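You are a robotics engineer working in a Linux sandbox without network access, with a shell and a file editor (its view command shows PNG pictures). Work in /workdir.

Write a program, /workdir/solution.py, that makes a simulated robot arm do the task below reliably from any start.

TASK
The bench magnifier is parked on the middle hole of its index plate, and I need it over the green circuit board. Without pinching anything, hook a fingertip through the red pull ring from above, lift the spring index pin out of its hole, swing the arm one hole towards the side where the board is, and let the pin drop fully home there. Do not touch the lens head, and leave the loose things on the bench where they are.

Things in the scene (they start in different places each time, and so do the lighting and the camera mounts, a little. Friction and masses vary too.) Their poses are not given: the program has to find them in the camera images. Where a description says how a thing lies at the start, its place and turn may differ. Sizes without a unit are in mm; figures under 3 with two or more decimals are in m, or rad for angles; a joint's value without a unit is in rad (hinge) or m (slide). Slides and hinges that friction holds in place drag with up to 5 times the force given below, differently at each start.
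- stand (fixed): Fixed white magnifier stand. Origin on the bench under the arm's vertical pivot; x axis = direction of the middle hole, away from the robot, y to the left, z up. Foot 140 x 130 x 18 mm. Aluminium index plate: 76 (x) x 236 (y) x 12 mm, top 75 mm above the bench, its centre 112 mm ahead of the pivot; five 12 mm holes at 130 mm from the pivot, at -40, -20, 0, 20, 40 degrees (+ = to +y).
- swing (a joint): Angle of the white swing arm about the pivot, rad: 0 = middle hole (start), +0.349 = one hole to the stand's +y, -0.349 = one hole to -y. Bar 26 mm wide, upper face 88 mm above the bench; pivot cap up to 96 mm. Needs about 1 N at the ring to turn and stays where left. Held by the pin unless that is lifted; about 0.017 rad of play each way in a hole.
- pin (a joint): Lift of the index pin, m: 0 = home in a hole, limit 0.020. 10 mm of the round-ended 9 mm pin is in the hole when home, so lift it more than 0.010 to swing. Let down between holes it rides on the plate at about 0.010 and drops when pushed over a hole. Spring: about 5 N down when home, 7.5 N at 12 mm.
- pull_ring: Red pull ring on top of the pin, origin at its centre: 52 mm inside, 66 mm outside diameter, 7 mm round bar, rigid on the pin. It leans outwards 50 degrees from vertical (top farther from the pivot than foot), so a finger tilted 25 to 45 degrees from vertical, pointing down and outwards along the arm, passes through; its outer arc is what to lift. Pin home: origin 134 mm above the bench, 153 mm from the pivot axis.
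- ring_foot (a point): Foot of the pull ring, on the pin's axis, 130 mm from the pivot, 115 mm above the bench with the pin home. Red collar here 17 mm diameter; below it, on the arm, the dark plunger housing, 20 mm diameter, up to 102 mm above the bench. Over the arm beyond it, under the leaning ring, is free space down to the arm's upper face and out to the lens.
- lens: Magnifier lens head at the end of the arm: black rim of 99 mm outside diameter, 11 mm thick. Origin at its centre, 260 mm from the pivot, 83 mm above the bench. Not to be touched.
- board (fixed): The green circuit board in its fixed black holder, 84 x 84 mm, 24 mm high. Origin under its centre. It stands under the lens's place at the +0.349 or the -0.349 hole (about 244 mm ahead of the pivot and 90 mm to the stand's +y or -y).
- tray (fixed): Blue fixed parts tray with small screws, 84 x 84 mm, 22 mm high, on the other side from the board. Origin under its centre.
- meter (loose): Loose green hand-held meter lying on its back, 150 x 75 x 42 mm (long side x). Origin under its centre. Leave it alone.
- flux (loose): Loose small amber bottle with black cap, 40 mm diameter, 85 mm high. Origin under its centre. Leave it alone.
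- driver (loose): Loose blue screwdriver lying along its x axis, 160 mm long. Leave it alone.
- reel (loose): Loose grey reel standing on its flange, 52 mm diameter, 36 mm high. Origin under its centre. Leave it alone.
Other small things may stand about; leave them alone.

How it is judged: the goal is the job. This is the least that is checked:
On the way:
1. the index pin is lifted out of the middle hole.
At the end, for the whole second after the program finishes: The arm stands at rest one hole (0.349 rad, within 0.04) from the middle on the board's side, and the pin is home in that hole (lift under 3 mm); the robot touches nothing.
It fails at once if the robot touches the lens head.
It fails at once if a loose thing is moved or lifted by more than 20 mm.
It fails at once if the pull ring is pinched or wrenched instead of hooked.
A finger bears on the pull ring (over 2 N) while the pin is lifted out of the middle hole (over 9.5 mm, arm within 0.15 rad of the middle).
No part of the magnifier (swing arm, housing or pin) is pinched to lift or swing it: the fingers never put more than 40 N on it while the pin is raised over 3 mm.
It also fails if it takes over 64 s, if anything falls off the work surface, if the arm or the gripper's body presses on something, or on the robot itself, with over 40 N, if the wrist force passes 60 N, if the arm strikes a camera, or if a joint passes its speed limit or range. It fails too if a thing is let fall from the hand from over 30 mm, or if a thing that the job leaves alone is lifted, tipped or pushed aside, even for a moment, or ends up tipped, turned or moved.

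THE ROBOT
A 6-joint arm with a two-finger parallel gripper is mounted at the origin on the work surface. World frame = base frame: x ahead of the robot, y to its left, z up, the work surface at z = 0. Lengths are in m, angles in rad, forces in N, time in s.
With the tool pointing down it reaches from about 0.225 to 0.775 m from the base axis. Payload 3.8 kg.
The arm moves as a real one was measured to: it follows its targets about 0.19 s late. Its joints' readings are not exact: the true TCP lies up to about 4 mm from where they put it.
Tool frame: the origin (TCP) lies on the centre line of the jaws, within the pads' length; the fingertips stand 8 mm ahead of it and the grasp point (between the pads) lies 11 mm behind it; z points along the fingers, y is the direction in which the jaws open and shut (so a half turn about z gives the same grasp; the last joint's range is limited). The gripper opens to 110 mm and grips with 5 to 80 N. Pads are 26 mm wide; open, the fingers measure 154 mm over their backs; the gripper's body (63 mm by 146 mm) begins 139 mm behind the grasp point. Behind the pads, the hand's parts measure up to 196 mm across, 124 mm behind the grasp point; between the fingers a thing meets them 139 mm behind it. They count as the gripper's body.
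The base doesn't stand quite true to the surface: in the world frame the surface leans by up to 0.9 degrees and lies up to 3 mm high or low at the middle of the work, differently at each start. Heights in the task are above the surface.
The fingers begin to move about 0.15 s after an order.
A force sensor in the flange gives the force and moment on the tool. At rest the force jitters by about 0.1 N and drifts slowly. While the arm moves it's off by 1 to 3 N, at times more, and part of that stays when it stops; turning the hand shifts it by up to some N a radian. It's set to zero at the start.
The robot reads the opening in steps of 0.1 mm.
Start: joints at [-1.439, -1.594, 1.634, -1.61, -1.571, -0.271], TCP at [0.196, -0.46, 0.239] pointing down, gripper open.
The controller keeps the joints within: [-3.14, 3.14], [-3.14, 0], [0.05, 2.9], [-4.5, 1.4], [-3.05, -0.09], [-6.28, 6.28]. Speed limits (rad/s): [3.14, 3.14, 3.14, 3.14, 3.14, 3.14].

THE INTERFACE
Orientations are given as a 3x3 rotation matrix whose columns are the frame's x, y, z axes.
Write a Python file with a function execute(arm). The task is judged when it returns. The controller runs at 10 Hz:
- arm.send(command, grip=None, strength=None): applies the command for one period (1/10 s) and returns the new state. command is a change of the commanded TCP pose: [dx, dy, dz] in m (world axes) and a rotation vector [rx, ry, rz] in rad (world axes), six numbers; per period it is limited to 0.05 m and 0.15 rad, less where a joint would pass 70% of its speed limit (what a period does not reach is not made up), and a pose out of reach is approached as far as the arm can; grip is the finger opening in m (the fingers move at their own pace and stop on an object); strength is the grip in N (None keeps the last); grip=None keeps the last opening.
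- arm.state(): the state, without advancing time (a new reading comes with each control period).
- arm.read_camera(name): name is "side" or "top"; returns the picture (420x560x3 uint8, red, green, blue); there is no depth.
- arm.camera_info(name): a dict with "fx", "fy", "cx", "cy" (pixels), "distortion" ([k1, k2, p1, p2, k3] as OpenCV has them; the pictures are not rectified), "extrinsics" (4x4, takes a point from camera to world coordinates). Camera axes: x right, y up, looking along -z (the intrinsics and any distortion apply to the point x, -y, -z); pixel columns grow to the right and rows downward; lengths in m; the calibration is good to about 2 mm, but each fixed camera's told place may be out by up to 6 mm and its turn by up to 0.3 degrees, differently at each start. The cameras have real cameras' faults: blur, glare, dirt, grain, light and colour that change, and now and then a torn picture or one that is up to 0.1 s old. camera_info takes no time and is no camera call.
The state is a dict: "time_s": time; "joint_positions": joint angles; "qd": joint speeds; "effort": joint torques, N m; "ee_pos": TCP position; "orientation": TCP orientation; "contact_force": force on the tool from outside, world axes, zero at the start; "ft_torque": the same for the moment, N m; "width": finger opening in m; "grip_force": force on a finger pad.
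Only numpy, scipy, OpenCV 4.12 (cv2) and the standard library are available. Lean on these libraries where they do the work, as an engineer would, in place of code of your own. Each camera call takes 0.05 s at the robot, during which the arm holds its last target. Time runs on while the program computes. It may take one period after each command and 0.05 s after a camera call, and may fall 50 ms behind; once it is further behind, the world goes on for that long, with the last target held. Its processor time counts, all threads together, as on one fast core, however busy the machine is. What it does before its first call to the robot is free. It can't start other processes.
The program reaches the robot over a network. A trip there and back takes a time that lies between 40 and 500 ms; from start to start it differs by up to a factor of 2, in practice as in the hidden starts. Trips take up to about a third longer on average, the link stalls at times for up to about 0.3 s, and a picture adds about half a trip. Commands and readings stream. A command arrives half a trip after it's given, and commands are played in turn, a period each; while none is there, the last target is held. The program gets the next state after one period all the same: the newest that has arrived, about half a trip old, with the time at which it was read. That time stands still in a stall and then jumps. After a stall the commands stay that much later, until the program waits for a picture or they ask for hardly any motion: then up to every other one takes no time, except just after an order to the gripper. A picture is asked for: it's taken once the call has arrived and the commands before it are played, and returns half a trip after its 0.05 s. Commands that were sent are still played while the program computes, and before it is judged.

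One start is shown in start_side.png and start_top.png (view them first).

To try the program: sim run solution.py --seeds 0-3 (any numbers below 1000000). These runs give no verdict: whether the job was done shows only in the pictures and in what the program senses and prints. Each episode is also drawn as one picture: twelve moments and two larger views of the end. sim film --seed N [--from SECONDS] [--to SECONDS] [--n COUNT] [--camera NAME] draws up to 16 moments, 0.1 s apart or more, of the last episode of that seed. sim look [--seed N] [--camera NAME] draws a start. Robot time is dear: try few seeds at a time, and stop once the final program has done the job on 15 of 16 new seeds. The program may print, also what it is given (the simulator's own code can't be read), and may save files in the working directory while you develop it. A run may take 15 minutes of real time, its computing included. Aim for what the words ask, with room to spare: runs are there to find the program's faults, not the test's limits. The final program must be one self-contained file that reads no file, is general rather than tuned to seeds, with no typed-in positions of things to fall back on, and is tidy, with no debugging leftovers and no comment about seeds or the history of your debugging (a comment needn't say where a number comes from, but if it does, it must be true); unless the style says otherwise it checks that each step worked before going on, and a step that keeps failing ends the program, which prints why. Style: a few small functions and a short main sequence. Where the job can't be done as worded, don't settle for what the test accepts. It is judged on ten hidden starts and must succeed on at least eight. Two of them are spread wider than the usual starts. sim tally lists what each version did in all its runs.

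View /workdir/start_side.png

View /workdir/start_top.png

```bash
cd /workdir; ls -la; sim --help; which python python3; python3 -c "import numpy, scipy, cv2; print(numpy.__version__, scipy.__version__, cv2.__version__)"; nproc
```

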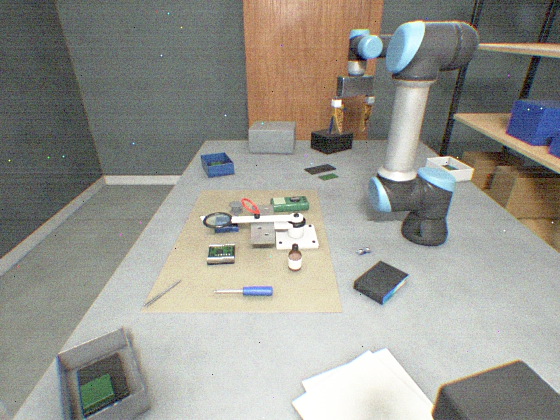

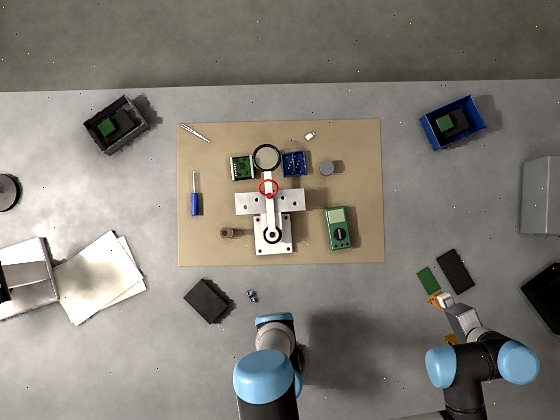

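```text
total 792
drwxr-xr-x  3 agent agent   4096 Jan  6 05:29 .
drwxr-xr-x 23 root  root    4096 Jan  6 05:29 ..
drwxr-xr-x  2 agent agent   4096 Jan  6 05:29 pics
-rw-r--r--  1 agent agent 468343 Jan  1  1970 start_side.png
-rw-r--r--  1 agent agent 323702 Jan  1  1970 start_top.png
usage: sim [-h] {run,look,film,tally} ...

positional arguments:
  {run,look,film,tally}

options:
  -h, --help            show this help message and exit
/bin/python
/bin/python3
2.3.5 1.16.1 4.12.0
4
```

```bash
cd /workdir; sim run --help; sim look --help; sim film --help; sim tally; ls pics; python3 -c "
import cv2
a=cv2.imread('start_top.png')[110:280,170:390];b=cv2.imread('start_side.png')[160:330,150:370]
import numpy as np
cv2.imwrite('/tmp/z.png',np.vstack([cv2.resize(x,None,fx=5,fy=5,interpolation=cv2.INTER_CUBIC) for x in (a,b)]))"
```

View /tmp/z.png

```text
usage: sim run [-h] [--seeds SEEDS] [--film] program

positional arguments:
  program

options:
  -h, --help     show this help message and exit
  --seeds SEEDS
  --film
usage: sim look [-h] [--seed SEED] [--camera CAMERA]

options:
  -h, --help       show this help message and exit
  --seed SEED
  --camera CAMERA
usage: sim film [-h] [--seed SEED] [--from START] [--to STOP] [--n N]
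                [--camera CAMERA]

options:
  -h, --help       show this help message and exit
  --seed SEED
  --from START
  --to STOP
  --n N
  --camera CAMERA
no runs yet
```

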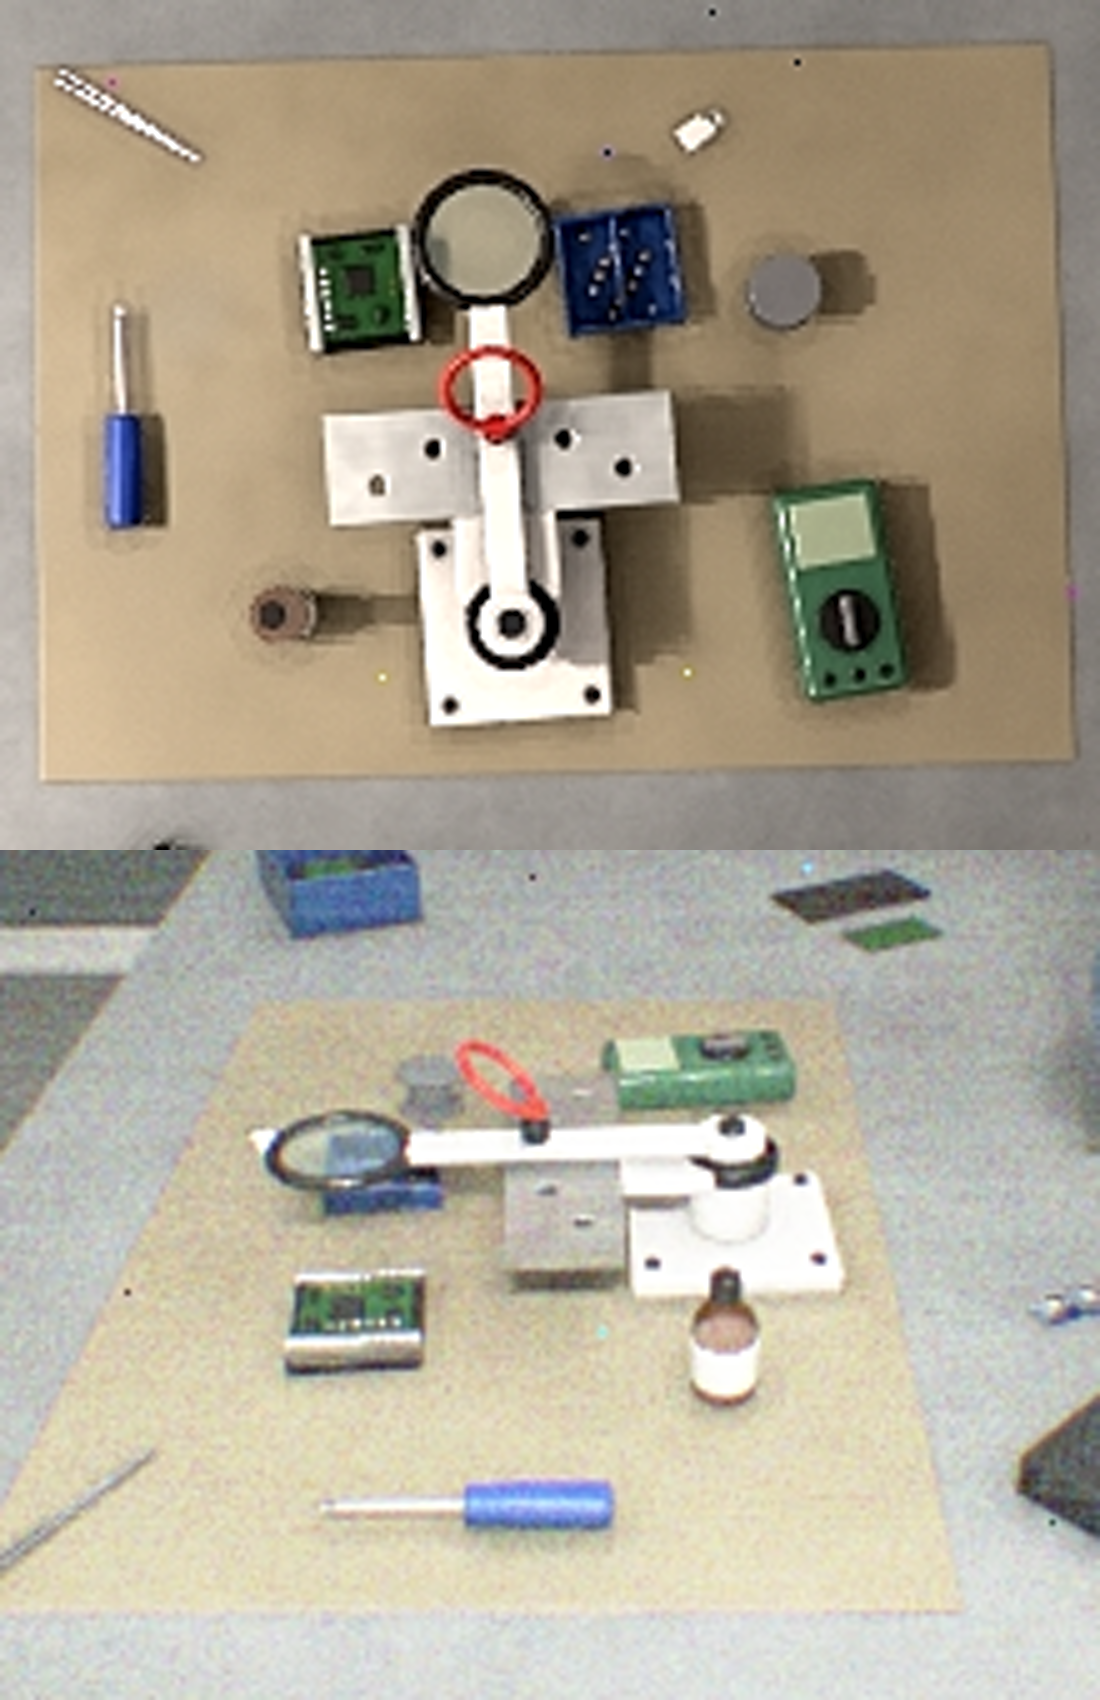

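```bash
cd /workdir; for s in 1 2 3; do sim look --seed $s; done; sim look --seed 1 --camera top; ls -la pics; sim tally
```

```text
picture: /workdir/pics/look_1.png
picture: /workdir/pics/look_2.png
picture: /workdir/pics/look_3.png
picture: /workdir/pics/look_4.png
total 1092
drwxr-xr-x 2 agent agent   4096 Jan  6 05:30 .
drwxr-xr-x 3 agent agent   4096 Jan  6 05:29 ..
-rw-r--r-- 1 agent agent 241431 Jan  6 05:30 look_1.png
-rw-r--r-- 1 agent agent 238903 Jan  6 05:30 look_2.png
-rw-r--r-- 1 agent agent 302271 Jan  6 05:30 look_3.png
-rw-r--r-- 1 agent agent 320809 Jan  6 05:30 look_4.png
no runs yet
```

View /workdir/pics/look_1.png

View /workdir/pics/look_4.png

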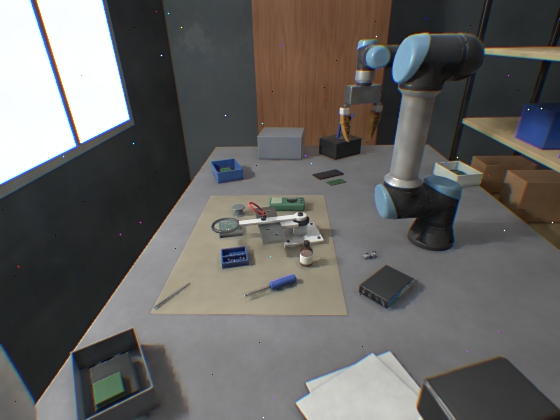

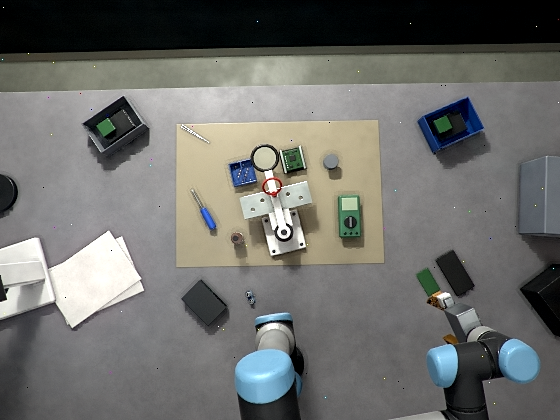

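```bash
cd /workdir; mkdir -p data; for s in $(seq 0 23); do for c in top side; do p=$(sim look --seed $s --camera $c | awk '{print $2}'); mv $p data/look_${c}_$s.png; done; done
python3 -c "
import cv2,numpy as np
t=[cv2.resize(cv2.imread(f'data/look_top_{s}.png')[105:285,170:390],None,fx=1.5,fy=1.5,interpolation=cv2.INTER_CUBIC) for s in range(24)]
cv2.imwrite('/tmp/z.png',np.vstack([np.hstack(t[i*6:i*6+6]) for i in range(4)]))"
cat > probe.py <<'E'
import numpy as np, cv2, pickle
from scipy.spatial.transform import Rotation as Ro
def go(arm, cur, p, R, n, grip=None):
    dp=(np.array(p)-cur[0])/n; dr=Ro.from_matrix(R@cur[1].T).as_rotvec()/n
    for i in range(n): s=arm.send(list(dp)+list(dr),grip=grip); log.append(s)
    for i in range(8): s=arm.send([0]*6); log.append(s)
    print(s['time_s'],s['ee_pos'],p,s['joint_positions'],s['contact_force'],s['width'])
    return np.array(p),R
log=[]
def execute(arm):
    np.set_printoptions(precision=4,suppress=True)
    s=arm.state(); print(s)
    D={'info':{c:arm.camera_info(c) for c in('top','side')}}
    print(D)
    def snap(k,n=3):
        D[k]={c:[arm.read_camera(c) for i in range(n)] for c in('top','side')}; D[k]['s']=arm.state(); print(k,arm.state()['time_s'])
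    snap('start')
    cur=(np.array(s['ee_pos']),np.array(s['orientation']))
    Rd=np.array([[0,1,0],[1,0,0],[0,0,-1.]])
    R0=cur[1]
    cands=[Rd,Rd@np.diag([-1,-1,1.])]
    cur=go(arm,cur,[0.45,-0.25,0.35],R0,15,0.0)
    Rz=Ro.from_euler('z',0).as_matrix()
    Ra=min(cands,key=lambda R:Ro.from_matrix(R@R0.T).magnitude())
    cur=go(arm,cur,[0.5,0.1,0.35],Ra,20)
    cur=go(arm,cur,[0.5,0.45,0.33],Ra,15)
    snap('a')
    Rb=Ro.from_euler('z',np.pi/2).as_matrix()@Ra
    cur=go(arm,cur,[0.5,0.45,0.33],Rb,15)
    snap('b')
    pickle.dump((D,log),open('data/probe.pkl','wb'))
E
sim run probe.py --seeds 0
```

View /tmp/z.png

```text
seed 0: ran (14.81 s)
  peaks (forces smoothed over 0.04 s; joint_speed as a share of its limit): {'wrist_N': 1.68, 'joint_speed': 0.33}
  printed:
    {'time_s': 0.0, 'joint_positions': array([-1.4393, -1.5943,  1.6338, -1.6103, -1.5708, -0.2713]), 'qd': array([ 0.0009, -0.0005, -0.0015, -0.0016, -0.0016,  0.0002]), 'effort': array([ -0.1061, -23.1138, -24.5859,  -2.8927,  -0.0145,   0.0216]), 'ee_pos': array([ 0.196 , -0.46  ,  0.2391]), 'orientation': array([[-0.392,  0.92 , -0.   ],
           [ 0.92 ,  0.392, -0.   ],
           [-0.   , -0.   , -1.   ]]), 'contact_force': array([0., 0., 0.]), 'ft_torque': array([-0.    , -0.0005,  0.0003]), 'grip_force': 0.0, 'width': 0.11049999999999999}
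    {'info': {'top': {'fx': 378.0991666666667, 'fy': 377.6208333333334, 'cx': 283.57166666666666, 'cy': 209.75083333333333, 'distortion': array([-0.0562,  0.0644,  0.0006,  0.0008, -0.0208]), 'extrinsics': array([[-0.0074,  0.9979, -0.0637,  0.4513],
           [-1.    , -0.0077, -0.0059, -0.0302],
           [-0.0064,  0.0636,  0.998 ,  1.3268],
           [ 0.    ,  0.    ,  0.    ,  1.    ]])}, 'side': {'fx': 332.58750000000003, 'fy': 332.58750000000003, 'cx': 279.58750000000003, 'cy': 211.95000000000002, 'distortion': array([0., 0., 0., 0., 0.]), 'extrinsics': array([[-0.9981,  0.0432, -0.0434,  0.4813],
           [-0.0585, -0.4641,  0.8839,  0.9917],
           [ 0.018 ,  0.8847,  0.4657,  0.6363],
           [ 0.    ,  0.    ,  0.    ,  1.    ]])}}}
    start 1.2333
    3.5333 [ 0.45 -0.25  0.35] [0.45, -0.25, 0.35] [-0.7705 -1.5311  1.2847 -1.3244 -1.5708  0.3974] [-0.4658 -0.0061 -0.1875] 0.00052
    6.3333 [0.5  0.1  0.35] [0.5, 0.1, 0.35] [-0.0686 -1.5431  1.2971 -1.3248 -1.5708  1.5021] [ 2.0369 -1.0777 -0.3662] 0.00052
    8.6333 [0.5    0.4499 0.33  ] [0.5, 0.45, 0.33] [ 0.5322 -1.1197  0.8144 -1.2655 -1.5708  2.103 ] [ 1.913  -1.3163 -0.2067] 0.00052
    a 9.925
    12.2167 [0.5  0.45 0.33] [0.5, 0.45, 0.33] [ 0.5323 -1.1196  0.8142 -1.2655 -1.5708  0.5325] [-5.5085 -2.494  -0.2743] 0.00052
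    b 13.4583
seed 0 drawn, picture: /workdir/pics/film_1_0.png
1 run
```

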